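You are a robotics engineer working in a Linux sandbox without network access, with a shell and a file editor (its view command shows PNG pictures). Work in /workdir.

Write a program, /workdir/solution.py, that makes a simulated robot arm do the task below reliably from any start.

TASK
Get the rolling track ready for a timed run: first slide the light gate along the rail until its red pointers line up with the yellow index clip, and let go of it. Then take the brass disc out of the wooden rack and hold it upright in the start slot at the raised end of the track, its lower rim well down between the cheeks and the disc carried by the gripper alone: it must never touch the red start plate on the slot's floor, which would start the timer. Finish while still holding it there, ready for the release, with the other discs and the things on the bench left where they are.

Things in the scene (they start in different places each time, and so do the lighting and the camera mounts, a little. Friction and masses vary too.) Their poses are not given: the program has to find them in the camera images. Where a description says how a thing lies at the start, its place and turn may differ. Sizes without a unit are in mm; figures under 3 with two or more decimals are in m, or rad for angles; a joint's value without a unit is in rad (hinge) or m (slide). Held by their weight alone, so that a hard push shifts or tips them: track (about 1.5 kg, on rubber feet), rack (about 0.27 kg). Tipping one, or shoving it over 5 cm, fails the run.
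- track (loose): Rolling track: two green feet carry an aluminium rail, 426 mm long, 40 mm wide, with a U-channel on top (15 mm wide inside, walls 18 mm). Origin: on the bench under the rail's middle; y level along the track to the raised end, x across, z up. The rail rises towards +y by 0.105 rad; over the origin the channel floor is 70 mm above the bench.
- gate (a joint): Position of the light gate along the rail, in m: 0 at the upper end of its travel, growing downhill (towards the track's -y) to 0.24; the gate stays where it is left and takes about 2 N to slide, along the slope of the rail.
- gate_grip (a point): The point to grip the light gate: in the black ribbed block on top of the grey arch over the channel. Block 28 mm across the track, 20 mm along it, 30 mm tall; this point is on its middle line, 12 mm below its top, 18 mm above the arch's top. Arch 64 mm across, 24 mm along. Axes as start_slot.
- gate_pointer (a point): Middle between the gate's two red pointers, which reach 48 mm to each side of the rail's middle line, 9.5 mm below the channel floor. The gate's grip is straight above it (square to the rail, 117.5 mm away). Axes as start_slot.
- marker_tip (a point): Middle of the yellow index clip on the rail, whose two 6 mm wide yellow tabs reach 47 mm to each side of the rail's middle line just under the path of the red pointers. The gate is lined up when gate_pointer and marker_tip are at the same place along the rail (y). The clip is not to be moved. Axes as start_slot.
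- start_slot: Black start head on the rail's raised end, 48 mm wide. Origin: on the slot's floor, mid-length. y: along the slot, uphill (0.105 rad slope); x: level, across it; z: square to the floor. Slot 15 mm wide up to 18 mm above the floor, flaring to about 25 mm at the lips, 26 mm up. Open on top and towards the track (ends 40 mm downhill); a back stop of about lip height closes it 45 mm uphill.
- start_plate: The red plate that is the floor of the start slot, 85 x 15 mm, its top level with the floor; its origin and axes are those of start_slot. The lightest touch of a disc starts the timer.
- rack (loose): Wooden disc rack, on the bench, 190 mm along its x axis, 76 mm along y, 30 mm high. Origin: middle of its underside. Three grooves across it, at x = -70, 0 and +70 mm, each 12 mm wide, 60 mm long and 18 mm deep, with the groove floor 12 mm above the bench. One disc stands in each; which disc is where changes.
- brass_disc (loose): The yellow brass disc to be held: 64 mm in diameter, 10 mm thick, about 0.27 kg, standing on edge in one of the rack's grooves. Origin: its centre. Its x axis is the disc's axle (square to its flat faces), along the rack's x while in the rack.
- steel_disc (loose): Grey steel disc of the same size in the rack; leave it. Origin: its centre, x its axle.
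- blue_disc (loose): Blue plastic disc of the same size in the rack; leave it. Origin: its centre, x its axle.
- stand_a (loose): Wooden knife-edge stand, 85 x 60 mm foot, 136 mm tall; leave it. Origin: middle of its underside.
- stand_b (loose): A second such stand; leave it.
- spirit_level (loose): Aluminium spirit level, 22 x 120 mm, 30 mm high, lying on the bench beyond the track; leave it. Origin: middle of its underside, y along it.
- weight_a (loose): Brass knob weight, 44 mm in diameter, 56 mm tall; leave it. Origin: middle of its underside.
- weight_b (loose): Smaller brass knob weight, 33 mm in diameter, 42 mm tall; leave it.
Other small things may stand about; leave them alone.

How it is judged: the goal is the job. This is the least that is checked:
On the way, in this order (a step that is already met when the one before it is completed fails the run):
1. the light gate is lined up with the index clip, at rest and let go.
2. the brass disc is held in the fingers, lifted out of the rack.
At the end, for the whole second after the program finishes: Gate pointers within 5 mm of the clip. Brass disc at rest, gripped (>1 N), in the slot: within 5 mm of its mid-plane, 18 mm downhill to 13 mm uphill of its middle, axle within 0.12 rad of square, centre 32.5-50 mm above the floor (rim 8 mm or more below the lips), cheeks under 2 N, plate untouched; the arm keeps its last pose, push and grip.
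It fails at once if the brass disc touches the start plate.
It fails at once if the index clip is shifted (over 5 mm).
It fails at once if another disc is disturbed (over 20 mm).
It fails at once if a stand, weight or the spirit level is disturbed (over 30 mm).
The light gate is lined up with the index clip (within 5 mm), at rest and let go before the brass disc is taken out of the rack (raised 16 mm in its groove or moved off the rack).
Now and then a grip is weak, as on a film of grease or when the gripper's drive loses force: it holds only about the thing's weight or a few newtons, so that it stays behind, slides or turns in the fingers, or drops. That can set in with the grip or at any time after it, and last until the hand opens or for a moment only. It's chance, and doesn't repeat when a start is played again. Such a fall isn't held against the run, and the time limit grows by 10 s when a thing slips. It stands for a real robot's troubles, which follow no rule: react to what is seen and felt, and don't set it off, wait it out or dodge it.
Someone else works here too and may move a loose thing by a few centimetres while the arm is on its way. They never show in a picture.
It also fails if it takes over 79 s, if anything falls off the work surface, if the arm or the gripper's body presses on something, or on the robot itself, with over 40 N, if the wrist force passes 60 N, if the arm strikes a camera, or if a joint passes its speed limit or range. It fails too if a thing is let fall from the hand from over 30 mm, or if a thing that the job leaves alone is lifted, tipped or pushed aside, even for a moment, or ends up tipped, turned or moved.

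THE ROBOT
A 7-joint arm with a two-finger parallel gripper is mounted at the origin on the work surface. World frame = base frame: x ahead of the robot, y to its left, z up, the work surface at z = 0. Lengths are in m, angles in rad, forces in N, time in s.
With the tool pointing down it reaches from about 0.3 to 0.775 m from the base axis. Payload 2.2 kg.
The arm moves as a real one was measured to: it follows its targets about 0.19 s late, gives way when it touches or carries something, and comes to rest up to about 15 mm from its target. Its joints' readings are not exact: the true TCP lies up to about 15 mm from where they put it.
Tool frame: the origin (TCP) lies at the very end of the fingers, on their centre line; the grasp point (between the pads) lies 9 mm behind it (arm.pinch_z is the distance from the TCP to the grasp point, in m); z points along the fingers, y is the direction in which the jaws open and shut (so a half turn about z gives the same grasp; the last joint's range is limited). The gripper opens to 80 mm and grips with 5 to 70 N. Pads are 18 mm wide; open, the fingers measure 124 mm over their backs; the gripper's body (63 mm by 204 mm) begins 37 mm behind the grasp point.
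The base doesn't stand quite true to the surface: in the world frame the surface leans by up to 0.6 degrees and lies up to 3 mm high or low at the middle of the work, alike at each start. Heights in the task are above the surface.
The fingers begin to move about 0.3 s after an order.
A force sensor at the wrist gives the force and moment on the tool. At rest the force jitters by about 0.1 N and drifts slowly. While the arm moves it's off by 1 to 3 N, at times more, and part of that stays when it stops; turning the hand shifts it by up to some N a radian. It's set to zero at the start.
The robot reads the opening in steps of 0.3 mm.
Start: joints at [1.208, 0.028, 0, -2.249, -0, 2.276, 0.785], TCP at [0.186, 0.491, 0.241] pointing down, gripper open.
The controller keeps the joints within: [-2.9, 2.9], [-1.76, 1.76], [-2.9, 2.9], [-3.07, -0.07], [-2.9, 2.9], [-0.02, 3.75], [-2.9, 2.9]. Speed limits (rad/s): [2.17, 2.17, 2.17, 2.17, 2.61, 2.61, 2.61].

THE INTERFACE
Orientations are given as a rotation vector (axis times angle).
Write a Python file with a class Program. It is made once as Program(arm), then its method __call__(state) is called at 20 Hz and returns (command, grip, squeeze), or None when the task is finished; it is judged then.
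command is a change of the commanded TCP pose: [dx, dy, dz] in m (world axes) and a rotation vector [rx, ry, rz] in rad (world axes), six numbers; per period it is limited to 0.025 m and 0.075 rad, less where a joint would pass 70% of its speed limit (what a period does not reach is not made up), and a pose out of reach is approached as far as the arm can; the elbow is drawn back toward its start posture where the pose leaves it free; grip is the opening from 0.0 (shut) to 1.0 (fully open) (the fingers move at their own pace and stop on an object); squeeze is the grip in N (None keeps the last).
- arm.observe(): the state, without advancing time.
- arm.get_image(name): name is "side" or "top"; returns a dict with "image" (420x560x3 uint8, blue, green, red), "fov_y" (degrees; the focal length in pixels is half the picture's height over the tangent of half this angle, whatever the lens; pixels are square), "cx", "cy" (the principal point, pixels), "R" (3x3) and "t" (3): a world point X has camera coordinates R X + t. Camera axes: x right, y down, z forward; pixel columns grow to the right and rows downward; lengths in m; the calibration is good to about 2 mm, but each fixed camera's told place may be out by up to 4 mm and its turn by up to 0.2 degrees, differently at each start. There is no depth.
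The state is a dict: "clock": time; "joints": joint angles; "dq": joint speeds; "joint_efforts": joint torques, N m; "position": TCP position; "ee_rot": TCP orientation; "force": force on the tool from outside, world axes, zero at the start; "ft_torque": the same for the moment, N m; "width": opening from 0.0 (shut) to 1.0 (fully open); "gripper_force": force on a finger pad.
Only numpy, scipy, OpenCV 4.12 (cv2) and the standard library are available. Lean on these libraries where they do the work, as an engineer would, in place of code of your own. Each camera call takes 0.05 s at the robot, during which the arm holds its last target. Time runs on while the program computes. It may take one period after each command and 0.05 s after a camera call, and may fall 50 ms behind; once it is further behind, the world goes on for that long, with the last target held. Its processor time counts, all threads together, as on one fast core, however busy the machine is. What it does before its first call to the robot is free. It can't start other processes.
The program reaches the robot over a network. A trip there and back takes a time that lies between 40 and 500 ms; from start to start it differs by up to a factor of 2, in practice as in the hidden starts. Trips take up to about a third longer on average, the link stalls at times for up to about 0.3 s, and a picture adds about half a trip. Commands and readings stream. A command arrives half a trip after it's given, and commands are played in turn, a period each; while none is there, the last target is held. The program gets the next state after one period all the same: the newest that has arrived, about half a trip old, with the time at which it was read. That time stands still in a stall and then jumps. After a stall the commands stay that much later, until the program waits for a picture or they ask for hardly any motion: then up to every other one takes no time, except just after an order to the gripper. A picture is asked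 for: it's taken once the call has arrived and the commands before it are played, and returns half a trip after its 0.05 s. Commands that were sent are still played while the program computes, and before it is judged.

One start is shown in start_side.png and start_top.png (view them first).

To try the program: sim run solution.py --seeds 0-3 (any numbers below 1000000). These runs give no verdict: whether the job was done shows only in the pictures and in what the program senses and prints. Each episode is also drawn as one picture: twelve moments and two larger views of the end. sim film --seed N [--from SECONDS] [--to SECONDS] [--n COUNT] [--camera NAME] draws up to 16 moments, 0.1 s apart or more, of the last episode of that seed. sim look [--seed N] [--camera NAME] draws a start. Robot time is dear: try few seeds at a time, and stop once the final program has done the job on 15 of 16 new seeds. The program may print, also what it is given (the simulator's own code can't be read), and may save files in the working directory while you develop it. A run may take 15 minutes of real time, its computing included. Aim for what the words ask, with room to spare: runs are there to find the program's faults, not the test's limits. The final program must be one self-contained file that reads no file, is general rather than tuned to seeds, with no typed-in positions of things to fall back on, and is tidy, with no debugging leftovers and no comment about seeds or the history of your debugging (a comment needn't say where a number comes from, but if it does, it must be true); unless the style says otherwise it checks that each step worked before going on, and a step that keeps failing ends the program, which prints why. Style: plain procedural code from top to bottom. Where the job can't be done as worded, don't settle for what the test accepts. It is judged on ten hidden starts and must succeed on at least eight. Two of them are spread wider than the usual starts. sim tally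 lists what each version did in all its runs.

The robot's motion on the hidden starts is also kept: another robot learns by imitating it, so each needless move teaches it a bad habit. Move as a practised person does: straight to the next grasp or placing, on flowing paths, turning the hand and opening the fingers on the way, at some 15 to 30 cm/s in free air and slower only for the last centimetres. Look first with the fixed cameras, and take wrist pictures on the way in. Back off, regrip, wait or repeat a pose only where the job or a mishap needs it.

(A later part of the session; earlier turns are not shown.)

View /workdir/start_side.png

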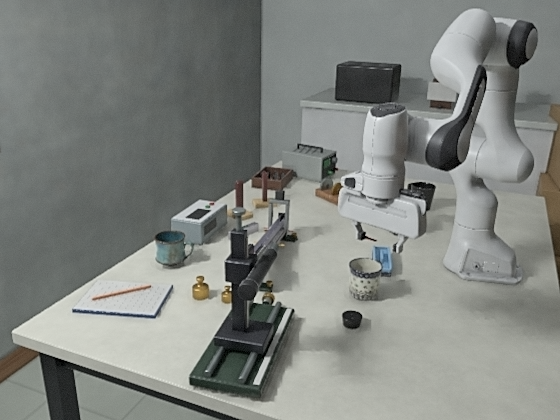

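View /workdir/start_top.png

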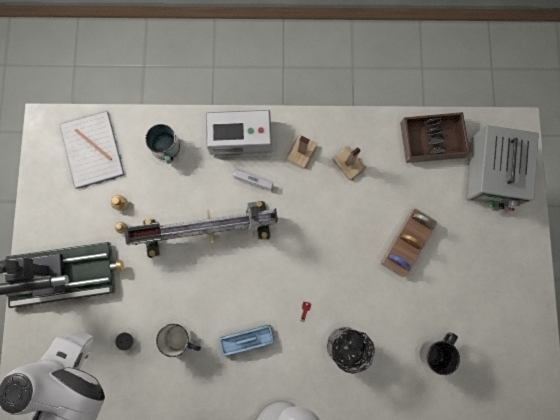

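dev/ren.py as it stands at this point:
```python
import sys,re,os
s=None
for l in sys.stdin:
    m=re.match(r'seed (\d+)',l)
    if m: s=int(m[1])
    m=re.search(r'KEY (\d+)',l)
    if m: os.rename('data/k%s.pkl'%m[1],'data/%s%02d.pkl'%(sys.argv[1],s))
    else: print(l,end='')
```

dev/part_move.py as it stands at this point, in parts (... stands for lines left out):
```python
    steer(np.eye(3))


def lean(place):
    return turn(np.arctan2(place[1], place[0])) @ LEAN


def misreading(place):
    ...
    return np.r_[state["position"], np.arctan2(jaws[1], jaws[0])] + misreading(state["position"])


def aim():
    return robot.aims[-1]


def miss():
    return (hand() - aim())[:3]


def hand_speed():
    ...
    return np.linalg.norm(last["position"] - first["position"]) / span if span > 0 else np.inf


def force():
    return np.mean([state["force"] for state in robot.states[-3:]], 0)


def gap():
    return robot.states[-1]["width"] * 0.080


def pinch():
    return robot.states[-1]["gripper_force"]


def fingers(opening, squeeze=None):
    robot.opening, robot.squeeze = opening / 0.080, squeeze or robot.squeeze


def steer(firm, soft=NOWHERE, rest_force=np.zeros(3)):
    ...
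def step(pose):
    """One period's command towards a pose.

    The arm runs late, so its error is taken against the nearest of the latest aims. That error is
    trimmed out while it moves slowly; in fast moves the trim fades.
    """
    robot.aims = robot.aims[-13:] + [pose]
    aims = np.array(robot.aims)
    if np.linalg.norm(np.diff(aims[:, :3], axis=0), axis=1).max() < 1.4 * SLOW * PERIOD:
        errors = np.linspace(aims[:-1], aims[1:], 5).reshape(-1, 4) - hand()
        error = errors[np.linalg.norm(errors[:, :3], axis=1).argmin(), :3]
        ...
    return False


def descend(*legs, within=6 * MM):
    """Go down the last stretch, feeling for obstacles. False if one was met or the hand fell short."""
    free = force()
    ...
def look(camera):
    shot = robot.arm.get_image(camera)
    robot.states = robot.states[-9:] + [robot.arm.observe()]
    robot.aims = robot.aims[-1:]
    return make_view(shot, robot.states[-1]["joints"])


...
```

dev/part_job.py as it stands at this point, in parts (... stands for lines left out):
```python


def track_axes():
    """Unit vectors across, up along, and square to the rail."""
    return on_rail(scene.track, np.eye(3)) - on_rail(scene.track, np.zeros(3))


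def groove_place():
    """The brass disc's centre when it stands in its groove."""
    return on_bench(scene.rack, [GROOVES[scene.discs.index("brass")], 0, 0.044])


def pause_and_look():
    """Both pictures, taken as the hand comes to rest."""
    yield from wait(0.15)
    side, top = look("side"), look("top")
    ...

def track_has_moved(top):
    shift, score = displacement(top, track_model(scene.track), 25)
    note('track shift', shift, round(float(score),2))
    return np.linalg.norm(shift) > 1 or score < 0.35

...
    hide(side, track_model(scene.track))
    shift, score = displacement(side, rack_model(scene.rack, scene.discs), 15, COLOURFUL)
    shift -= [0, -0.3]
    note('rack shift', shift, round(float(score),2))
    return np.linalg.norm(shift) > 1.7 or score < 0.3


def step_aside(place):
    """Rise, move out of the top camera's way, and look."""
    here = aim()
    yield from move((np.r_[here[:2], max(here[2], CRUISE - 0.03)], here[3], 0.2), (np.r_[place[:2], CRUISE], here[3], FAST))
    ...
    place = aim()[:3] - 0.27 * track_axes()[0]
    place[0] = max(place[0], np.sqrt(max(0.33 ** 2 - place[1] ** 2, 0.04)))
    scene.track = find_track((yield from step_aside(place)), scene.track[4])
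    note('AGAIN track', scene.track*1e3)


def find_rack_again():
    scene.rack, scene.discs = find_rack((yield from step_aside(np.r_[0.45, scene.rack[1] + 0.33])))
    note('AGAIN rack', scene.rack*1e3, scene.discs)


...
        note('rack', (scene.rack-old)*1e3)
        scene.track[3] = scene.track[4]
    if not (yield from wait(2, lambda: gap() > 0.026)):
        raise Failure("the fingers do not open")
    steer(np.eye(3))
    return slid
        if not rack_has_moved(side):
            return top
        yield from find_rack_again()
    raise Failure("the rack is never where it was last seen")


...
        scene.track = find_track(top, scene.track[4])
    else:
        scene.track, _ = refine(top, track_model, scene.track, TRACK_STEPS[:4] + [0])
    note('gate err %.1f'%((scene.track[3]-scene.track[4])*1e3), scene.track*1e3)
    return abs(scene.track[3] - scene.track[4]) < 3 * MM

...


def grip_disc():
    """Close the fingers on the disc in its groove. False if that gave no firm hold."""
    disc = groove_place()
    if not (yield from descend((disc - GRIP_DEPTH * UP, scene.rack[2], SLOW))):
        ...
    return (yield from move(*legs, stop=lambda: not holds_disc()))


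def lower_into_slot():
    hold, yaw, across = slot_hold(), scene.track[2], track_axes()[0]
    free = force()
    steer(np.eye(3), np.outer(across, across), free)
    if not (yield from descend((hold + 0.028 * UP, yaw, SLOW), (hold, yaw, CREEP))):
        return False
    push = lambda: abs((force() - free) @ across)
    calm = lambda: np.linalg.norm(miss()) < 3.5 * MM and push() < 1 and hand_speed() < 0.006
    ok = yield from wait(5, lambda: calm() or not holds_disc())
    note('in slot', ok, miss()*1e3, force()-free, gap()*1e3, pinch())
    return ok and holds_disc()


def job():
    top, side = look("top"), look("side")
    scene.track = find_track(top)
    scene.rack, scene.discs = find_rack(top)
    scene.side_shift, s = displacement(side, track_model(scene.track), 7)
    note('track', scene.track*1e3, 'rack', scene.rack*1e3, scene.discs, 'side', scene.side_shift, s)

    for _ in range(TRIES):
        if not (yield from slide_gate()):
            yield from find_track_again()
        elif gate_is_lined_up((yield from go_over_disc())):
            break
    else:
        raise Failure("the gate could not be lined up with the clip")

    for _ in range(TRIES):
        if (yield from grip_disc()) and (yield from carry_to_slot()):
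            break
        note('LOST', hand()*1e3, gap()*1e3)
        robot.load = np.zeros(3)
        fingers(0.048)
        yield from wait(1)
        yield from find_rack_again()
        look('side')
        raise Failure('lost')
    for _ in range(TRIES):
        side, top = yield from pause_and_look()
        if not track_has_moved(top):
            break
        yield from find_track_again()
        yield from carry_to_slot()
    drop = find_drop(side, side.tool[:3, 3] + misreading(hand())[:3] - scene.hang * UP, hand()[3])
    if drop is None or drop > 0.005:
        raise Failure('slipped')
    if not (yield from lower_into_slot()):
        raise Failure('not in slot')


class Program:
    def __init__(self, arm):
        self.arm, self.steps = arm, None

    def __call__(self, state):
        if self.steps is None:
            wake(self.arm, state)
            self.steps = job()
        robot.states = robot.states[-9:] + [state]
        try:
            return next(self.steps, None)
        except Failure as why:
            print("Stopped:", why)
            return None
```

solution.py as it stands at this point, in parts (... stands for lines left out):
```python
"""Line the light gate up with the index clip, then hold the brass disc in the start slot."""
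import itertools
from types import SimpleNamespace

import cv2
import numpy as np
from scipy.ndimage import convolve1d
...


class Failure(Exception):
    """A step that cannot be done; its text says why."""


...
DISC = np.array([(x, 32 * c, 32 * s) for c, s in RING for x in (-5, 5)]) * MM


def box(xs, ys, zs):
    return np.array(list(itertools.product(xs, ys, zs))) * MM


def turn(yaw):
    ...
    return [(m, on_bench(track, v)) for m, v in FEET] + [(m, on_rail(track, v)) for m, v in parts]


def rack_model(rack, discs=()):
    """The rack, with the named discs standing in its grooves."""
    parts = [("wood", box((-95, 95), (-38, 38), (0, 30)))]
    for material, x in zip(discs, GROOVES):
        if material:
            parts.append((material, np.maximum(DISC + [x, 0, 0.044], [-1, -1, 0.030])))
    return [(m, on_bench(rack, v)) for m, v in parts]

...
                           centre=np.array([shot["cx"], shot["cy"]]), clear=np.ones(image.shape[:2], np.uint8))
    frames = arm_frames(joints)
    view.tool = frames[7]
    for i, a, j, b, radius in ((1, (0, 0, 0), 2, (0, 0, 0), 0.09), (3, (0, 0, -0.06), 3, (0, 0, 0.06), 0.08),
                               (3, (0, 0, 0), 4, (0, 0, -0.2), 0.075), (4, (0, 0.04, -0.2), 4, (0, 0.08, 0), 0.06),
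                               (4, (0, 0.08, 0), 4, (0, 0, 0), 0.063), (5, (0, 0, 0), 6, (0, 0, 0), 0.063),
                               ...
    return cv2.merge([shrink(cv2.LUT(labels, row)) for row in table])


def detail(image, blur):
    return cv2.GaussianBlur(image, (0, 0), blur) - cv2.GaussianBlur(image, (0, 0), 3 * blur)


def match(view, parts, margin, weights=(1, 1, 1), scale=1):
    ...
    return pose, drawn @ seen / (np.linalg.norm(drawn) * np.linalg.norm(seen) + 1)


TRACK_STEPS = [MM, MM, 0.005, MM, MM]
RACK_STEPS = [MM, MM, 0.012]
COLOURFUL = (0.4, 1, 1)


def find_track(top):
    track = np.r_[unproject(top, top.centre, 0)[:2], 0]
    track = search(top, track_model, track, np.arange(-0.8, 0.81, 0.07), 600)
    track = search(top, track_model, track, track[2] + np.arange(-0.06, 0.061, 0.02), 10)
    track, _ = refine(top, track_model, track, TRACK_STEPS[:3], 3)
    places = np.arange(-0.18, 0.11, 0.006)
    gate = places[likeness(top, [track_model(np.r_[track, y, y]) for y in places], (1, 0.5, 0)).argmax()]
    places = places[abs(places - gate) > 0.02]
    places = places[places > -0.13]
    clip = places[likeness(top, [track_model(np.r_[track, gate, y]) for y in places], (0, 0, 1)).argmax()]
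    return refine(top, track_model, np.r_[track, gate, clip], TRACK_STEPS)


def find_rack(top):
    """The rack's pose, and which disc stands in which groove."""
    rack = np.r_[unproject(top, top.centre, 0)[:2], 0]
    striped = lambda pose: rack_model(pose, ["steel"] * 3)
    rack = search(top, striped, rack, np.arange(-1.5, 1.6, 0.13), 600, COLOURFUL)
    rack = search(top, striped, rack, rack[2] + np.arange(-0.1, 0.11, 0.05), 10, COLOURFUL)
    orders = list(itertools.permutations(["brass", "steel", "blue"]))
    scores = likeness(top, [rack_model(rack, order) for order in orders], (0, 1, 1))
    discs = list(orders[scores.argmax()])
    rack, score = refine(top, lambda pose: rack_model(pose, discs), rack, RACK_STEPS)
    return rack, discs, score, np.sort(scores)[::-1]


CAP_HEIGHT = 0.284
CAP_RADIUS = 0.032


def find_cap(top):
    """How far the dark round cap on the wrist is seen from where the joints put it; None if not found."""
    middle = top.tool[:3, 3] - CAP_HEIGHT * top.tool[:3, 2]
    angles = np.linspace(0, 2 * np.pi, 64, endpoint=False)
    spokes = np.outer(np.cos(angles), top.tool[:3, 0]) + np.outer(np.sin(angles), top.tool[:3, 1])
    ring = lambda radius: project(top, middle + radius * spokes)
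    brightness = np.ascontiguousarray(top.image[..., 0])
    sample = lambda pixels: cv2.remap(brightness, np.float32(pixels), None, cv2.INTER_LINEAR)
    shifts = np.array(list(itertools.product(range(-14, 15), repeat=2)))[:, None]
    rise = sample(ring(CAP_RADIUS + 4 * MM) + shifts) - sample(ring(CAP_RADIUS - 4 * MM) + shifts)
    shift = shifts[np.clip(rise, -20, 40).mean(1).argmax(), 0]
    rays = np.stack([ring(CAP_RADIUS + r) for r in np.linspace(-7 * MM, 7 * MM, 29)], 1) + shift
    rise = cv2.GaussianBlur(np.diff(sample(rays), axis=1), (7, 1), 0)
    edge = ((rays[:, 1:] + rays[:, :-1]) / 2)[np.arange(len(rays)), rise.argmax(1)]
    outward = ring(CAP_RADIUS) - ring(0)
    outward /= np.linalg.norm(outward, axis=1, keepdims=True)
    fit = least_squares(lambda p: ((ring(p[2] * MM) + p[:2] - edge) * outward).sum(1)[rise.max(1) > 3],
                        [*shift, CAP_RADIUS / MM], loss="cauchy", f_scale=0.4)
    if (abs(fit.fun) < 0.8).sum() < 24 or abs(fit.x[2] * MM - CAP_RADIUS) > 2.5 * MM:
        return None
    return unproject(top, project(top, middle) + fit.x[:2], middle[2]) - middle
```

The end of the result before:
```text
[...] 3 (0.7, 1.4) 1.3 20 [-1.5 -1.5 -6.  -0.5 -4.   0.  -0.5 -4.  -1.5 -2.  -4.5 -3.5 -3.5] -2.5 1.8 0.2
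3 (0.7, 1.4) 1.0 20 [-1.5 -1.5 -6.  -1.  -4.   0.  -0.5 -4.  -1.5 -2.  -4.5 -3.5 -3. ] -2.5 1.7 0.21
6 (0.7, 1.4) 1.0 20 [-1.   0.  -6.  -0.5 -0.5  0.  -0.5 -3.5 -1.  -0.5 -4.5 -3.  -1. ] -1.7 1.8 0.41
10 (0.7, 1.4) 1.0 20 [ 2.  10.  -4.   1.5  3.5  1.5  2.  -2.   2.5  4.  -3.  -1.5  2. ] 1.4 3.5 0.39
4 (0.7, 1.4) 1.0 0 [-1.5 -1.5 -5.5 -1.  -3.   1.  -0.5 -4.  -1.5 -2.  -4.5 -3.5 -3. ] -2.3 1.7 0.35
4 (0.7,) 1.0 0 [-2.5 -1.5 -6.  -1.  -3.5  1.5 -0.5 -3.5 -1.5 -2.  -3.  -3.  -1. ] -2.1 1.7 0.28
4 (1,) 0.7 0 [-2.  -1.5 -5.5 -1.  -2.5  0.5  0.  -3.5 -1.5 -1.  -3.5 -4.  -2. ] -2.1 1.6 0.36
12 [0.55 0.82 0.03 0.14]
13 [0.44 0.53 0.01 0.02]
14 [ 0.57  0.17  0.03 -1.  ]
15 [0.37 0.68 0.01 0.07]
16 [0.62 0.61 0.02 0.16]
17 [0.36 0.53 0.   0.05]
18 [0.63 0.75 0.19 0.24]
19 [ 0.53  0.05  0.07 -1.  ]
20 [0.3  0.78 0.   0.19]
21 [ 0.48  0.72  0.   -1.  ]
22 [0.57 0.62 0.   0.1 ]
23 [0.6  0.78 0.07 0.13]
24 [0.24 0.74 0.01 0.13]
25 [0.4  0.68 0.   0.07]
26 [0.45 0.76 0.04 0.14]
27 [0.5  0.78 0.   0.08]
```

```bash
cd /workdir; cat > dev/src.py <<'E'
"""Line the light gate up with the index clip, then hold the brass disc in the start slot.

The file runs from shapes through pictures and motion to the job; job() near the end lists the steps.
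Functions that move the arm are generators, which yield one command per period.
"""
import itertools
from types import SimpleNamespace

import cv2
import numpy as np
from scipy.ndimage import convolve1d
from scipy.optimize import least_squares
from scipy.spatial.transform import Rotation

cv2.setNumThreads(1)
MM = 1e-3
PERIOD = 0.05
UP = np.array([0.0, 0.0, 1.0])


class Failure(Exception):
    """A step that cannot be done; its text says why."""


# ---------------------------------------------------------------- shapes
# A model is a list of (material, corners of a convex part), in painting order.
# A track pose is (x, y, yaw, gate, clip), the last two measured up the rail from its middle;
# a rack pose is (x, y, yaw). Sizes that the task does not give were measured in pictures.

BENCH_LEAN = Rotation.from_rotvec([-0.0055, -0.005, 0]).as_matrix()  # the bench against the arm's base
BENCH_RISE = -0.0055
SLOPE = Rotation.from_euler("x", 0.105).as_matrix()
SLOT = 162.5  # the start slot's middle, in mm up the rail
GROOVES = (-0.07, 0.0, 0.07)
RING = [(np.cos(a), np.sin(a)) for a in np.arange(20) * np.pi / 10]
DISC = np.array([(x, 32 * c, 32 * s) for c, s in RING for x in (-5, 5)]) * MM
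E
python3 - <<'E'
v=open('/workdir/dev/part_vis.py').read()
mid=v[v.index("\n\ndef box("):v.index("TRACK_STEPS = [")]
mid=mid.replace("def box(xs, ys, zs):\n",'def box(xs, ys, zs):\n    """The corners of a box whose faces are given in mm."""\n')
mid=mid.replace("""        if material:
            parts.append((material, np.max""","""        parts.append((material, np.max""").replace("def rack_model(rack, discs=()):","def rack_model(rack, discs):")
mid=mid.replace("""    for i, a, j, b, radius in (""","""    # Each piece of the arm is a rod from a point in one frame to a point in another.
    for i, a, j, b, radius in (""")
mid=mid.replace('''def detail(image, blur):
''','''def detail(image, blur):
    """An image without its noise and without its slow changes."""
''')
mid=mid[:mid.index("def hide(")]+'''def silhouette(view, parts):
    """Which pixels a model covers."""
    mask = np.zeros_like(view.clear)
    for _, corners in parts:
        cv2.fillConvexPoly(mask, cv2.convexHull(np.int32(project(view, corners) + 0.5)), 1)
    return mask > 0


'''+mid[mid.index("def displacement("):]
cap=v[v.index("CAP_HEIGHT ="):].replace("CAP_HEIGHT = 0.284","CAP_HEIGHT = 0.284  # the dark round cap on the wrist lies this far up the tool's axis").replace("How far the dark round cap on the wrist is seen","How far the wrist's cap is seen")
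find='''TRACK_STEPS = [MM, MM, 0.005, MM, MM]
RACK_STEPS = [MM, MM, 0.012]
COLOURFUL = (0.4, 1, 1)  # channel weights that favour colour over brightness
RAIL_PLACES = np.arange(-0.18, 0.11, 0.006)


def find_track(top, clip=None):
    """The track's pose, with gate and clip; the clip is looked for unless it is given."""
    track = np.r_[unproject(top, top.centre, 0)[:2], 0]
    track = search(top, track_model, track, np.arange(-0.8, 0.81, 0.07), 600)
    track = search(top, track_model, track, track[2] + np.arange(-0.06, 0.061, 0.02), 10)
    track, _ = refine(top, track_model, track, TRACK_STEPS[:3], 3)
    models = [track_model(np.r_[track, y, y]) for y in RAIL_PLACES]
    gate = RAIL_PLACES[likeness(top, models, (1, 0.5, 0)).argmax()]
    steps = TRACK_STEPS[:4] + [MM if clip is None else 0]
    if clip is None:
        places = RAIL_PLACES[(abs(RAIL_PLACES - gate) > 0.02) & (RAIL_PLACES > -0.13)]  # clear of the brass knobs
        clip = places[likeness(top, [track_model(np.r_[track, gate, y]) for y in places], (0, 0, 1)).argmax()]
    track, score = refine(top, track_model, np.r_[track, gate, clip], steps, 9)
    note('find track', track*1e3, round(float(score),2))
    if score < 0.45:
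        raise Failure("the track is not to be seen")
    return track


def find_rack(top):
    """The rack's pose and which disc belongs in which groove; None if it is not seen."""
    rack = np.r_[unproject(top, top.centre, 0)[:2], 0]
    filled = lambda pose: rack_model(pose, ["steel"] * 3)
    rack = search(top, filled, rack, np.arange(-1.5, 1.6, 0.13), 600, COLOURFUL)
    rack = search(top, filled, rack, rack[2] + np.arange(-0.1, 0.11, 0.05), 10, COLOURFUL)
    orders = list(itertools.permutations(["brass", "steel", "blue"]))
    discs = orders[likeness(top, [rack_model(rack, order) for order in orders], (0, 1, 1)).argmax()]
    rack, score = refine(top, lambda pose: rack_model(pose, discs), rack, RACK_STEPS)
    note('find rack', rack*1e3, discs, round(float(score),2))
    return (rack, discs) if score > 0.4 else None


def brassiness(view):
    """Per pixel, from 0 to 1: how much more it looks like brass than like wood or anything grey."""
    blue, green, red = cv2.split(cv2.transform(view.image, np.linalg.inv(CHANNELS)))
    return np.clip(4 * (green - blue - 0.6 * abs(red - green)) / (abs(green) + 2), 0, 1)


def brass_in_groove(view, rack, discs):
    parts = rack_model(rack, discs)
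    disc = silhouette(view, [parts[1 + discs.index("brass")]]) & (view.clear > 0)
    wood = silhouette(view, parts[:1]) & ~silhouette(view, parts[1:]) & (view.clear > 0)
    if disc.sum() < 20 or wood.sum() < 20:
        return False
    brass = brassiness(view)
    note('brass %.2f'%(brass[disc].mean() - np.median(brass[wood])))
    return brass[disc].mean() - np.median(brass[wood]) > 0.12


def find_drop(side, centre, yaw):
    """How far below the given centre the held disc hangs, going by its lower rim; None if it is not seen."""
    angles = np.linspace(-1, 1, 41)
    outward = np.c_[np.sin(angles), np.cos(angles)]
    outline = project(side, centre + DISC @ turn(yaw).T)
    rim = outline[(outline @ outward.T).argmax(0)] - 0.8 * outward  # the colour fades just inside the rim
    down = project(side, centre - MM * UP) - project(side, centre)
    drops = np.arange(-8, 40, 0.5)
    brass = brassiness(side)
    sample = lambda pixels: cv2.remap(brass, np.float32(pixels), None, cv2.INTER_LINEAR)
    edges = np.zeros(len(drops))
    for across in np.arange(-2.5, 2.6, 0.5):
        pixels = rim + drops[:, None, None] * down + [across, 0]
        fall = np.mean([sample(pixels - k * outward) - sample(pixels + k * outward) for k in (0.7, 1.4)], (0, 2))
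        edges = np.maximum(edges, fall)
    note('drop', drops[edges.argmax()], round(float(edges.max()),2))
    return drops[edges.argmax()] * MM if edges.max() > 0.15 else None


'''
m=open('/workdir/dev/part_move.py').read()
m=m.replace('''    The arm runs late, so its error is taken against the nearest of the latest aims. That error is
    trimmed out while it moves slowly; in fast moves the trim fades.''','''    The arm runs late, so its error is taken against the nearest of the latest aims. That error is
    trimmed out, except while the hand travels fast across the bench: then the trim fades.''')
m=m.replace("np.diff(aims[:, :3], axis=0), axis=1).max() < 1.4 * SLOW * PERIOD","np.diff(aims[:, :2], axis=0), axis=1).max() < 0.125 * PERIOD")
m=m.replace("def lean(place):\n",'def lean(place):\n    """LEAN in world axes, for a hand at this place."""\n')
m=m.replace("def miss():\n",'def miss():\n    """How far the hand is from its aim."""\n').replace("def force():\n",'def force():\n    """The force on the hand, a little smoothed."""\n')
m=m.replace("def aim():\n",'def aim():\n    """The pose last asked for."""\n').replace("def gap():\n",'def gap():\n    """The distance between the pads."""\n')
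m=m.replace("def fingers(opening, squeeze=None):\n",'def fingers(opening, squeeze=None):\n    """Set the gap and the grip force that the next commands ask for."""\n')
m=m.replace("def descend(*legs, within=6 * MM):","def descend(*legs, limit=4.5):").replace("[2] > 4.5","[2] > limit").replace("< within)","< 6 * MM)")
m=m.replace("    robot.aims = robot.aims[-1:]\n","    robot.aims = robot.aims[-1:]  # the arm has caught up meanwhile\n")
open('/workdir/dev/src.py','a').write(mid+find+cap+m)
E
cat >> dev/src.py <<'E'


# ---------------------------------------------------------------- the job

TRIES = 4
OPEN = 0.048  # a gap that clears the gate's block, and the brass disc as well as its neighbours
BLOCK = 0.0207  # the gap at which both pads touch the gate's leaning block
PLAY = 0.0025
CRUISE = 0.275  # fingertip height at which the disc clears the gate and the side camera sees it well
DISC_WEIGHT = 2.65
GRIP_DEPTH = 2 * MM  # fingertips below the disc's centre
SLOT_HOLD = np.array([0, SLOT - 2, 41.5]) * MM  # where the disc's centre is to be held

scene = SimpleNamespace()


def track_axes():
    """Unit vectors across, up along, and square to the rail."""
    return on_rail(scene.track, np.eye(3)) - on_rail(scene.track, np.zeros(3))


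def groove_place():
    """The brass disc's centre when it stands in its groove."""
    return on_bench(scene.rack, [GROOVES[scene.discs.index("brass")], 0, 0.044])


def look_from_side():
    side = look("side")
    side.centre += scene.side_shift
    return side


def look_on_arrival():
    """Both pictures, taken as the hand comes to rest."""
    yield from wait(0.15)
    side, top = look_from_side(), look("top")
    locate_hand(top)
    return side, top


def track_has_moved(top):
    shift, score = displacement(top, track_model(scene.track), 25)
    note('track shift', shift, round(float(score),2))
    return np.linalg.norm(shift) > 0.8 or score < 0.35


def rack_has_moved(side):
    side.clear[silhouette(side, track_model(scene.track))] = 0
    shift, score = displacement(side, rack_model(scene.rack, scene.discs), 15, COLOURFUL)
    note('rack shift', shift, round(float(score),2))
    return np.linalg.norm(shift / [1.9, 1.4]) > 1 or score < 0.3


def step_aside(place):
    """Rise, move out of the top camera's way, and look."""
    here = aim()
    yield from move((np.r_[here[:2], max(here[2], 0.22)], here[3], 0.2), (np.r_[place, CRUISE], here[3], FAST))
    yield from wait(0.15)
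    return look("top")


def find_track_again():
    note('AGAIN track')
    x, y, _ = aim()[:3] - 0.27 * track_axes()[0]
    top = yield from step_aside([max(x, np.sqrt(max(0.33 ** 2 - y ** 2, 0.2 ** 2))), y])
    scene.track = find_track(top, scene.track[4])


def find_rack_again():
    """Returns the picture in which it was found."""
    note('AGAIN rack')
    top = yield from step_aside([0.45, scene.rack[1] + 0.33])
    found = find_rack(top)
    if not found:
        raise Failure("the rack is not to be seen")
    scene.rack, scene.discs = found
    return top


def slide_gate():
    """Take the gate, slide it to the clip and let go. False if something went amiss on the way.

    The jaws close along the rail and leave a little play. Clamped, the tall gate would pass the
    arm's sideways errors on to the track and rock it.
    """
    along = track_axes()[1]
    yaw = scene.track[2] - np.pi / 2
    grip, goal = (on_rail(scene.track, [0, y, 0.108]) - robot.arm.pinch_z * UP for y in scene.track[3:])
    here = aim()
    legs = [(grip + 0.05 * UP, yaw, FAST)]
    if here[2] < 0.2:
        legs[:0] = [(np.r_[here[:2], 0.19], here[3], FAST), (np.r_[0.3 * here[:2] + 0.7 * grip[:2], 0.225], yaw, FAST)]
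    fingers(OPEN, 15)
    yield from move(*legs)
    yield from wait(0.3)
    top = look("top")
    locate_hand(top)
    if track_has_moved(top) or not (yield from descend((grip, yaw, SLOW))):
        return False

    free = force()
    fingers(BLOCK + PLAY)
    steer(NOWHERE)
    closed = lambda: gap() < BLOCK + PLAY + 1.5 * MM
    slid = yield from wait(2, closed)
    note('gate grip', gap()*1e3, pinch(), miss()*1e3, force()-free)
    if slid:
        way = along * np.sign((goal - grip) @ along)
        goal += PLAY / 2 * way
        brake = goal - min(0.01, np.linalg.norm(goal - grip) / 2) * way
        robot.load, robot.trim[:3] = -2.5 * way, 0
        steer(2 * np.outer(along, along))
        jammed = lambda: np.linalg.norm(force() - free) > 12
        arrived = lambda: abs(miss() @ along) < 1.2 * MM and hand_speed() < 0.01
        slid = ((yield from move((brake, yaw, 0.12), (goal, yaw, CREEP), blend=0.4, stop=jammed))
                and (yield from wait(4, arrived)))
        note('slid', slid, 'miss', track_axes()@miss()*1e3, force()-free, gap()*1e3)

    fingers(OPEN)
    robot.load, robot.trim[:3] = np.zeros(3), 0
    steer(NOWHERE)
    yield from wait(PERIOD)
    if slid:
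        scene.track[3] = scene.track[4]
        scene.rack, scene.discs = find_rack(look("top")) or (scene.rack, scene.discs)  # while the fingers open
    if not (yield from wait(2, lambda: gap() > BLOCK + PLAY + 3 * MM)):
        raise Failure("the fingers do not open")
    steer(np.eye(3))
    return slid


def go_over_groove():
    """Bring the hand over the brass disc's groove, following the rack if it is moved. Returns both pictures."""
    for _ in range(TRIES):
        here, groove, yaw = aim(), groove_place(), scene.rack[2]
        way = (groove - here[:3]) * [1, 1, 0]
        legs = [(groove + (0.09 if holds_disc() else 0.06) * UP, yaw, 0.2)]
        if np.linalg.norm(way) > 0.02 and holds_disc():
            legs[:0] = [(np.r_[here[:2], CRUISE], here[3], FAST), (np.r_[groove[:2], CRUISE - 0.03], yaw, FAST)]
        elif np.linalg.norm(way) > 0.02:
            legs[:0] = [(np.r_[here[:2], max(here[2], min(here[2] + 0.055, 0.235))], here[3], 0.16),
                        (groove + 0.13 * UP, yaw, FAST)]
        yield from move(*legs)
        side, top = yield from look_on_arrival()
        if not rack_has_moved(side):
            return side, top
        yield from find_rack_again()
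    raise Failure("the rack is never where it was last seen")


def gate_is_lined_up(top):
    if track_has_moved(top):
        scene.track = find_track(top, scene.track[4])
    else:
        scene.track, _ = refine(top, track_model, scene.track, TRACK_STEPS[:4] + [0])
    note('gate err %.1f'%((scene.track[3]-scene.track[4])*1e3))
    return abs(scene.track[3] - scene.track[4]) < 3 * MM


def holds_disc():
    return abs(gap() - 0.010) < 2.5 * MM


def holds_disc_firmly():
    return holds_disc() and max(state["gripper_force"] for state in robot.states[-3:]) > 15


def grip_disc():
    """Close the fingers on the disc in its groove. False if that gave no firm hold."""
    disc = groove_place()
    if not (yield from descend((disc - GRIP_DEPTH * UP, scene.rack[2], SLOW))):
        note('BLOCKED', miss()*1e3)
        return False
    fingers(0, 60)
    firm = yield from wait(1.6, lambda: holds_disc() and pinch() > 30)
    scene.hang = (hand()[:3] - disc)[2]  # the disc's centre below the fingertips
    scene.gripped_at = hand()[:2] - disc[:2]
    note('disc grip', firm, gap()*1e3, pinch(), miss()*1e3, force())
    return firm


def slot_hold():
    """Where the fingertips must be for the disc's lower rim to hang midway between the cheeks."""
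    place = on_rail(scene.track, SLOT_HOLD) + scene.hang * UP
    return place - lean(place) * (scene.hang + 0.025) / CAP_HEIGHT


def carry_over_slot():
    """Carry the disc over the gate to above the slot. False if the grip gives way."""
    here, yaw = aim(), scene.track[2]
    over = np.r_[slot_hold()[:2], CRUISE]
    legs = [(over, yaw, FAST)]
    if here[2] < 0.2:
        midway = np.r_[0.6 * here[:2] + 0.4 * over[:2], CRUISE - 0.015]
        legs[:0] = [(here[:3] + 0.025 * UP, here[3], SLOW), (np.r_[here[:2], 0.2], here[3], FAST),
                    (midway, (here[3] + yaw) / 2, FAST)]
    robot.load = -DISC_WEIGHT * UP
    return (yield from move(*legs, stop=lambda: not holds_disc_firmly()))


def seen_drop(side):
    """How far the disc has slid down in the fingers; None if it is not seen."""
    fingertips = side.tool[:3, 3] + misreading(hand())[:3]
    return find_drop(side, fingertips - scene.hang * UP, hand()[3])


def disc_hangs_well(side):
    """Check the disc's height in the fingers, and allow for a small slip that has come to a stop."""
    drop = seen_drop(side)
    if drop is not None and drop < 4 * MM:
        return True
    again = seen_drop(look_from_side())
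    if drop is None or again is None:
        return drop is None and again is None and holds_disc_firmly() and scene.regripped
    scene.hang += again
    return again - drop < 2 * MM and scene.hang < 15 * MM and holds_disc_firmly()


def lower_into_slot():
    """Lower the disc between the cheeks, yielding if it meets one. False if it does not come to hang free."""
    hold, yaw, across = slot_hold(), scene.track[2], track_axes()[0]
    if not (yield from move((hold + 0.06 * UP, yaw, 0.2), blend=0.3, stop=lambda: not holds_disc_firmly())):
        return False
    return False


E
python3 - <<'E'
s=open('/workdir/dev/src.py').read()
s=s[:s.index("def lower_into_slot")]+'''def lower_into_slot():
    """Lower the disc between the cheeks, yielding if it meets one. False if it does not come to hang free."""
    hold, yaw, across = slot_hold(), scene.track[2], track_axes()[0]
    free = force()
    steer(np.eye(3), np.outer(across, across), free)
    push = lambda: force() - free
    calm = lambda: (np.linalg.norm(miss()) < 4 * MM and hand_speed() < 0.006
                    and abs(push() @ across) < 1.1 and push()[2] < 1.5)
    hangs = ((yield from descend((hold + 0.06 * UP, yaw, 0.18), (hold + 0.028 * UP, yaw, SLOW), (hold, yaw, CREEP)))
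             and (yield from wait(5, lambda: calm() or not holds_disc())))
    note('in slot', hangs, miss()*1e3, push(), gap()*1e3, pinch())
    steer(np.eye(3))
    return hangs


def place_disc():
    """Bring the gripped disc into the slot, following the track if it is moved. False if the grip fails."""
    for _ in range(TRIES):
        if not (yield from carry_over_slot()):
            return False
        side, top = yield from look_on_arrival()
        if not track_has_moved(top):
            if not disc_hangs_well(side):
                return False
            hangs = yield from lower_into_slot()
            hangs = hangs and not track_has_moved(look("top"))
            if not holds_disc():
                raise Failure("the disc fell from the fingers into the start slot")
            if hangs:
                return True
        yield from find_track_again()
    raise Failure("the disc does not go freely into the slot")


def put_disc_back():
    """Stand a badly held disc in its groove and loosen the fingers, for a new grip."""
    note('PUT BACK')
    if aim()[2] > 0.09:
        side, _ = yield from go_over_groove()
        scene.hang += max(seen_drop(side) or 0, 0)
    if holds_disc():
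        stand = groove_place() + np.r_[scene.gripped_at, scene.hang]
        yield from descend((stand + 0.025 * UP, scene.rack[2], SLOW), (stand, scene.rack[2], CREEP), limit=3.5)
        note('stood', miss()*1e3)
        if miss()[2] > 0.025:
            raise Failure("the disc does not go back into its groove")


def get_ready_for_new_grip():
    """After a failed grip: the disc in its groove, and the open hand above it."""
    note('RECOVER', hand()*1e3, gap()*1e3, pinch())
    if holds_disc():
        yield from put_disc_back()
    stood = holds_disc()
    fingers(0.024 if stood else OPEN)
    robot.load = np.zeros(3)
    scene.regripped = True
    if stood:
        yield from wait(2, lambda: gap() > 0.02)
        return
    side, _ = yield from go_over_groove()
    if not brass_in_groove(side, scene.rack, scene.discs):
        top = yield from find_rack_again()
        if not brass_in_groove(top, scene.rack, scene.discs):
            raise Failure("the brass disc slipped from the fingers and no longer stands in the rack")
        yield from go_over_groove()


def job():
    # Find everything, and line the side camera up with the top one by way of the track.
    top, side = look("top"), look("side")
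    scene.track = find_track(top)
    found = find_rack(top)
    if not found:
        raise Failure("the rack is not to be seen")
    scene.rack, scene.discs = found
    scene.side_shift, _ = displacement(side, track_model(scene.track), 7)
    scene.regripped = False

    # Slide the gate to the clip. It is checked from over the rack, where the arm no longer hides it.
    for _ in range(TRIES):
        if (yield from slide_gate()):
            _, top = yield from go_over_groove()
            if gate_is_lined_up(top):
                break
        else:
            yield from find_track_again()
    else:
        raise Failure("the gate could not be lined up with the clip")

    # Take the brass disc and hold it in the slot.
    for _ in range(TRIES):
        if (yield from grip_disc()) and (yield from place_disc()):
            print("Ready: the gate is at the clip and the brass disc is held in the start slot.")
            return
        yield from get_ready_for_new_grip()
    raise Failure("the brass disc could not be gripped firmly")


class Program:
    def __init__(self, arm):
        self.arm, self.steps = arm, None

    def __call__(self, state):
        if self.steps is None:
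            wake(self.arm, state)
            self.steps = job()
        robot.states = robot.states[-9:] + [state]
        try:
            return next(self.steps, None)
        except Failure as why:
            print("Stopped:", why)
            return None
'''
open('/workdir/dev/src.py','w').write(s)
E
cat > dev/build.sh <<'E'
cd /workdir; grep -v "^ *note(" dev/src.py > solution.py; cat dev/src.py dev/part_log.py > dev/run.py
E
sh dev/build.sh; sim run dev/run.py --seeds 22-24,28-32 | python3 dev/ren.py s | grep -v drawn
```

```text
seed 22: ran (24.81 s, 0.72 s of it while the program computed)
  peaks (forces smoothed over 0.04 s; joint_speed as a share of its limit): {'wrist_N': 4.65, 'joint_speed': 0.47}
  printed:
    0.4 find track [ 641.    81.9   58.5 -102.7   42.8] 0.73
    0.4 find rack [ 553.6 -245.7  614.6] ('steel', 'blue', 'brass') 0.63
    4.6 cap [-1.5 -1.8] miss [-2.5 -2.9 -1. ] v 22
    4.6 track shift [-0.1 -0. ] 0.71
    6.8 gate grip 23.885714285714286 0.10769524170541445 [-1.4 -0.1 -1. ] [-0.1 -0.5  0.6]
    9.8 slid True miss [ 2.7 -1.2 -2.9] [ 2.4 -1.6 -0.5] 23.131428571428575
    10.1 find rack [ 553.8 -246.   614.6] ('steel', 'blue', 'brass') 0.63
    14.3 cap [-1.5 -1.7] miss [-3.   2.3  1.4] v 11
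    14.3 rack shift [ 0.5 -0.6] 0.59
    14.3 track shift [-0.1  0. ] 0.7
    14.3 gate err 0.2
    16.5 disc grip True 9.554285714285715 59.83758330345154 [-0.2 -0.8  2.6] [ 0.  -0.1  0.1]
    20.1 cap [ 0.4 -1. ] miss [-0.8 -1.6 -1.1] v 11
    20.1 track shift [ 0.1 -0.1] 0.73
    20.1 drop 4.0 0.29
    20.3 drop 1.5 0.28
    22.7 in slot True [ 0.1 -1.2  2.2] [0.2 0.4 0.1] 9.554285714285715 59.83846127986908
    23.0 track shift [ 0.1 -0.1] 0.74
    Ready: the gate is at the clip and the brass disc is held in the start slot.
seed 23: ran (23.93 s, 0.78 s of it while the program computed)
  peaks (forces smoothed over 0.04 s; joint_speed as a share of its limit): {'wrist_N': 4.54, 'joint_speed': 0.45}
  printed:
    0.3 find track [ 546.5  235.6 -157.7 -134.2   -2.3] 0.68
    0.3 find rack [ 429.  -315.2 -375.9] ('blue', 'steel', 'brass') 0.67
    3.8 cap [-0.2 -3.2] miss [-3.2 -6.   0. ] v 16
    3.8 track shift [-0.1 -0.1] 0.68
    5.5 gate grip 24.13714285714286 0.0 [ 0.1 -0.5 -0.2] [-0.  -0.2  0.4]
    8.3 slid True miss [-0.6 -1.2  0.8] [-0.4 -2.3  0.6] 23.131428571428575
    8.7 find rack [ 429.1 -314.3 -374.5] ('blue', 'steel', 'brass') 0.66
    12.7 cap [-1.3 -2.7] miss [-3.5  2.   1.2] v 13
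    12.7 rack shift [-0.8 -1.1] 0.68
    12.7 track shift [-0.1 -0. ] 0.69
    12.7 gate err 0.7
    15.1 disc grip True 9.554285714285715 59.71773147583008 [0.9 0.3 2.5] [-0.3  0.5  0.5]
    19.8 cap [ 1.1 -1.3] miss [ 0.2 -2.5 -1.1] v 48
    19.8 track shift [-0.  0.] 0.63
    19.8 drop 0.0 0.5
    22.1 in slot True [-0.3 -0.9  2.6] [-0.  -0.3 -0.1] 9.554285714285715 59.67975676059723
    22.3 track shift [-0. -0.] 0.62
    Ready: the gate is at the clip and the brass disc is held in the start slot.
seed 24: ran (23.27 s, 0.68 s of it while the program computed)
  peaks (forces smoothed over 0.04 s; joint_speed as a share of its limit): {'wrist_N': 4.72, 'joint_speed': 0.35}
  printed:
    0.3 find track [ 582.   186.3    3.5 -119.9  -19.1] 0.71
    0.3 find rack [ 474.6 -411.7 -657.8] ('steel', 'brass', 'blue') 0.66
    4.0 cap [-4.2  5.6] miss [-4.9  3.3 -0.9] v 18
    4.0 track shift [-0.  0.] 0.73
    5.7 gate grip 24.388571428571428 0.0 [-1.6 -0.5  0.3] [-0.2 -0.1  0.2]
    7.8 slid True miss [-0.8 -1.2 -0. ] [ 0.4 -2.4 -0.3] 23.131428571428575
    8.1 find rack [ 474.8 -410.1 -666.9] ('steel', 'brass', 'blue') 0.68
    12.2 cap [-2.7  6.8] miss [-1.8  2.9  1.7] v 12
    12.2 rack shift [ 0.2 -0.2] 0.67
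    12.2 track shift [-0.  0.] 0.71
    12.2 gate err 0.4
    14.3 disc grip True 9.554285714285715 59.63983654975891 [0.4 0.5 2.8] [-0.5  0.6  0.3]
    18.9 cap [-3.5  6.5] miss [-0.9 -2.4 -1.6] v 20
    18.9 track shift [-0.1  0. ] 0.65
    18.9 drop -1.5 0.5
    21.1 in slot True [ 0.1 -0.9  2.3] [-0.1 -0.3 -0.2] 9.554285714285715 59.64019060134888
    21.6 track shift [-0.1  0. ] 0.65
    Ready: the gate is at the clip and the brass disc is held in the start slot.
seed 28: ran (24.12 s, 0.78 s of it while the program computed)
  peaks (forces smoothed over 0.04 s; joint_speed as a share of its limit): {'wrist_N': 4.14, 'joint_speed': 0.57}
  printed:
    0.3 find track [ 608.4  151.7 -185.2 -114.3   29.6] 0.68
    0.3 find rack [ 377.5 -289.6  529.9] ('steel', 'brass', 'blue') 0.7
    4.2 cap [-2.2  3.8] miss [-3.   2.2 -1. ] v 20
    4.2 track shift [-0.1 -0. ] 0.71
    6.0 gate grip 23.885714285714286 0.0 [-1.7  0.3 -0.5] [-0.3 -0.4  0.7]
    8.8 slid True miss [-1.5 -1.2 -0.1] [-0.9 -2.3  0.2] 23.131428571428575
    9.1 find rack [ 377.6 -289.6  531.7] ('steel', 'brass', 'blue') 0.68
    13.4 cap [-1.9  2.7] miss [-2.3  1.4 -0.4] v 16
    13.4 rack shift [ 0.1 -0.6] 0.7
    13.4 track shift [-0. -0.] 0.71
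    13.4 gate err 0.1
    15.5 disc grip True 9.554285714285715 54.608150124549866 [0.3 0.9 2.7] [ 0.3 -0.   0.2]
    19.9 cap [-2.2  5.2] miss [-0.8 -2.2 -1.1] v 28
    19.9 track shift [0.1 0. ] 0.66
    19.9 drop 2.0 0.51
    22.1 in slot True [ 0.  -1.   2.9] [-0.1 -0.3  0.5] 9.805714285714288 45.294451117515564
    22.4 track shift [0. 0.] 0.68
    Ready: the gate is at the clip and the brass disc is held in the start slot.
seed 29: ran (23.29 s, 0.68 s of it while the program computed)
  peaks (forces smoothed over 0.04 s; joint_speed as a share of its limit): {'wrist_N': 4.88, 'joint_speed': 0.6}
  printed:
    0.3 find track [ 493.8   63.2  -92.3 -113.3    0.5] 0.74
    0.3 find rack [ 480.6 -429.8  181.1] ('brass', 'blue', 'steel') 0.62
    4.1 cap [-0.2  0.4] miss [-4.2 -0.1  0.4] v 12
    4.1 track shift [-0. -0.] 0.67
    5.8 gate grip 24.640000000000004 0.9280133043648675 [ 1.  -0.3  0.4] [0.1 0.4 0.4]
    8.2 slid True miss [ 1.1 -1.2 -0.5] [ 1.6 -2.4 -0.8] 23.131428571428575
    8.5 find rack [ 480.2 -429.1  178.4] ('brass', 'blue', 'steel') 0.65
    12.6 cap [1.2 2.1] miss [-1.3  4.   1.3] v 42
    12.6 rack shift [ 0.2 -0.7] 0.57
    12.6 track shift [0. 0.] 0.68
    12.6 gate err -0.3
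    14.7 disc grip True 9.554285714285715 59.61131930351257 [0.3 0.2 2.5] [-0.6  0.4  0.3]
    19.0 cap [-0.9  1.7] miss [-2.  -1.3 -1.7] v 17
    19.0 track shift [-0.  0.] 0.67
    19.0 drop -2.5 0.37
    21.3 in slot True [ 0.4 -0.8  2.2] [-0.3 -0.7 -0.6] 9.554285714285715 59.5394092798233
    21.5 track shift [-0.1 -0.1] 0.66
    Ready: the gate is at the clip and the brass disc is held in the start slot.
seed 30: ran (24.01 s, 0.73 s of it while the program computed)
  peaks (forces smoothed over 0.04 s; joint_speed as a share of its limit): {'wrist_N': 4.54, 'joint_speed': 0.53}
  printed:
    0.5 find track [ 494.8   82.7   37.4 -131.6   41.6] 0.68
    0.5 find rack [ 634.8 -227.3  315.8] ('blue', 'brass', 'steel') 0.69
    4.3 cap [-3.8 -0.9] miss [-7.1 -1.6  0.1] v 15
    4.3 track shift [ 0. -0.] 0.66
    6.1 gate grip 24.13714285714286 0.0 [ 0.5  0.2 -0.1] [-0.3 -0.1  0.9]
    9.3 slid True miss [ 3.2 -1.2 -2.5] [ 1.9 -1.9 -0.3] 23.131428571428575
    9.6 find rack [ 634.8 -227.3  316. ] ('blue', 'brass', 'steel') 0.69
    13.5 cap [-3.2  0.4] miss [-3.   2.9  1.9] v 13
    13.5 rack shift [ 0.9 -0.1] 0.58
    13.5 track shift [-0.  -0.2] 0.66
    13.5 gate err -0.2
    15.7 disc grip True 9.554285714285715 59.31159853935242 [ 0.1 -0.2  2.5] [-1.   0.3  1. ]
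    19.6 cap [-3.8 -0.1] miss [ 1.9 -0.  -4.8] v 29
    19.6 track shift [ 0. -0.] 0.65
    19.6 drop -0.5 0.45
    21.9 in slot True [-0.3 -0.8  2.6] [ 0.1 -0.2 -0. ] 9.554285714285715 59.313597679138184
    22.2 track shift [-0.  0.] 0.65
    Ready: the gate is at the clip and the brass disc is held in the start slot.
seed 31: ran (22.85 s, 0.61 s of it while the program computed)
  peaks (forces smoothed over 0.04 s; joint_speed as a share of its limit): {'wrist_N': 4.64, 'joint_speed': 0.55}
  printed:
    0.3 find track [ 484.4   57.4  -11.8 -133.4   -7.6] 0.66
    0.3 find rack [ 498.8 -418.1 -147.8] ('brass', 'steel', 'blue') 0.59
    4.1 cap [4.6 0.2] miss [ 0.9 -0.   0.3] v 12
    4.1 track shift [-0.1  0. ] 0.67
    5.8 gate grip 24.13714285714286 0.0 [-1.2 -0.1  0.3] [-0.1 -0.7  1. ]
    8.4 slid True miss [ 4.1 -1.1 -3.3] [ 1.7 -2.6  0.8] 23.131428571428575
    8.6 find rack [ 498.9 -418.4 -156.7] ('brass', 'steel', 'blue') 0.64
    12.4 cap [5.  1.2] miss [-2.1  3.4  1.2] v 45
    12.4 rack shift [-1.1 -0.5] 0.61
    12.4 track shift [-0. -0.] 0.68
    12.4 gate err -0.7
    14.5 disc grip True 9.554285714285715 59.62460517883301 [0.1 0.  2.5] [-0.4 -0.2 -0.5]
    18.7 cap [4.2 1.9] miss [-1.5 -1.2 -1.9] v 20
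    18.7 track shift [ 0. -0.] 0.66
    18.7 drop -3.0 0.57
    21.0 in slot True [ 0.2 -0.5  2.4] [-0.2 -0.2  0.3] 9.554285714285715 59.57167983055115
    21.1 track shift [-0.1 -0. ] 0.68
    Ready: the gate is at the clip and the brass disc is held in the start slot.
seed 32: ran (23.61 s, 0.7 s of it while the program computed)
  peaks (forces smoothed over 0.04 s; joint_speed as a share of its limit): {'wrist_N': 4.21, 'joint_speed': 0.57}
  printed:
    0.3 find track [ 486.1  181.6  -71.4 -152.5   49.4] 0.68
    0.3 find rack [ 485.2 -167.9  229.5] ('brass', 'blue', 'steel') 0.62
    3.9 cap [-1.4  5. ] miss [-5.9  2.9  0.7] v 10
    3.9 track shift [-0.2  0. ] 0.62
    5.6 gate grip 24.388571428571428 0.0 [ 1.  -0.9  0.2] [-0.2 -0.   0.3]
    9.0 slid True miss [ 0.9 -1.   0.4] [ 0.3 -2.2  0.2] 23.131428571428575
    9.4 find rack [ 484.9 -167.7  229.5] ('brass', 'blue', 'steel') 0.66
    13.3 cap [-2.5  5.7] miss [-3.2  1.2 -0.2] v 12
    13.3 rack shift [-0.1  0.2] 0.61
    13.3 track shift [-0.1 -0. ] 0.66
    13.3 gate err 0.8
    15.4 disc grip True 9.554285714285715 59.77538824081421 [0.5 0.6 2.2] [-0.1 -0.   0.5]
    19.2 cap [-1.4  7.7] miss [-0.4 -1.2 -0.7] v 18
    19.2 track shift [-0.1  0.1] 0.6
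    19.2 drop -0.5 0.38
    21.6 in slot True [ 0.6 -1.3  3.1] [ 0.  -0.3 -0.1] 9.554285714285715 59.76269602775574
    21.9 track shift [-0.1  0.1] 0.61
    Ready: the gate is at the clip and the brass disc is held in the start slot.
8 run
```

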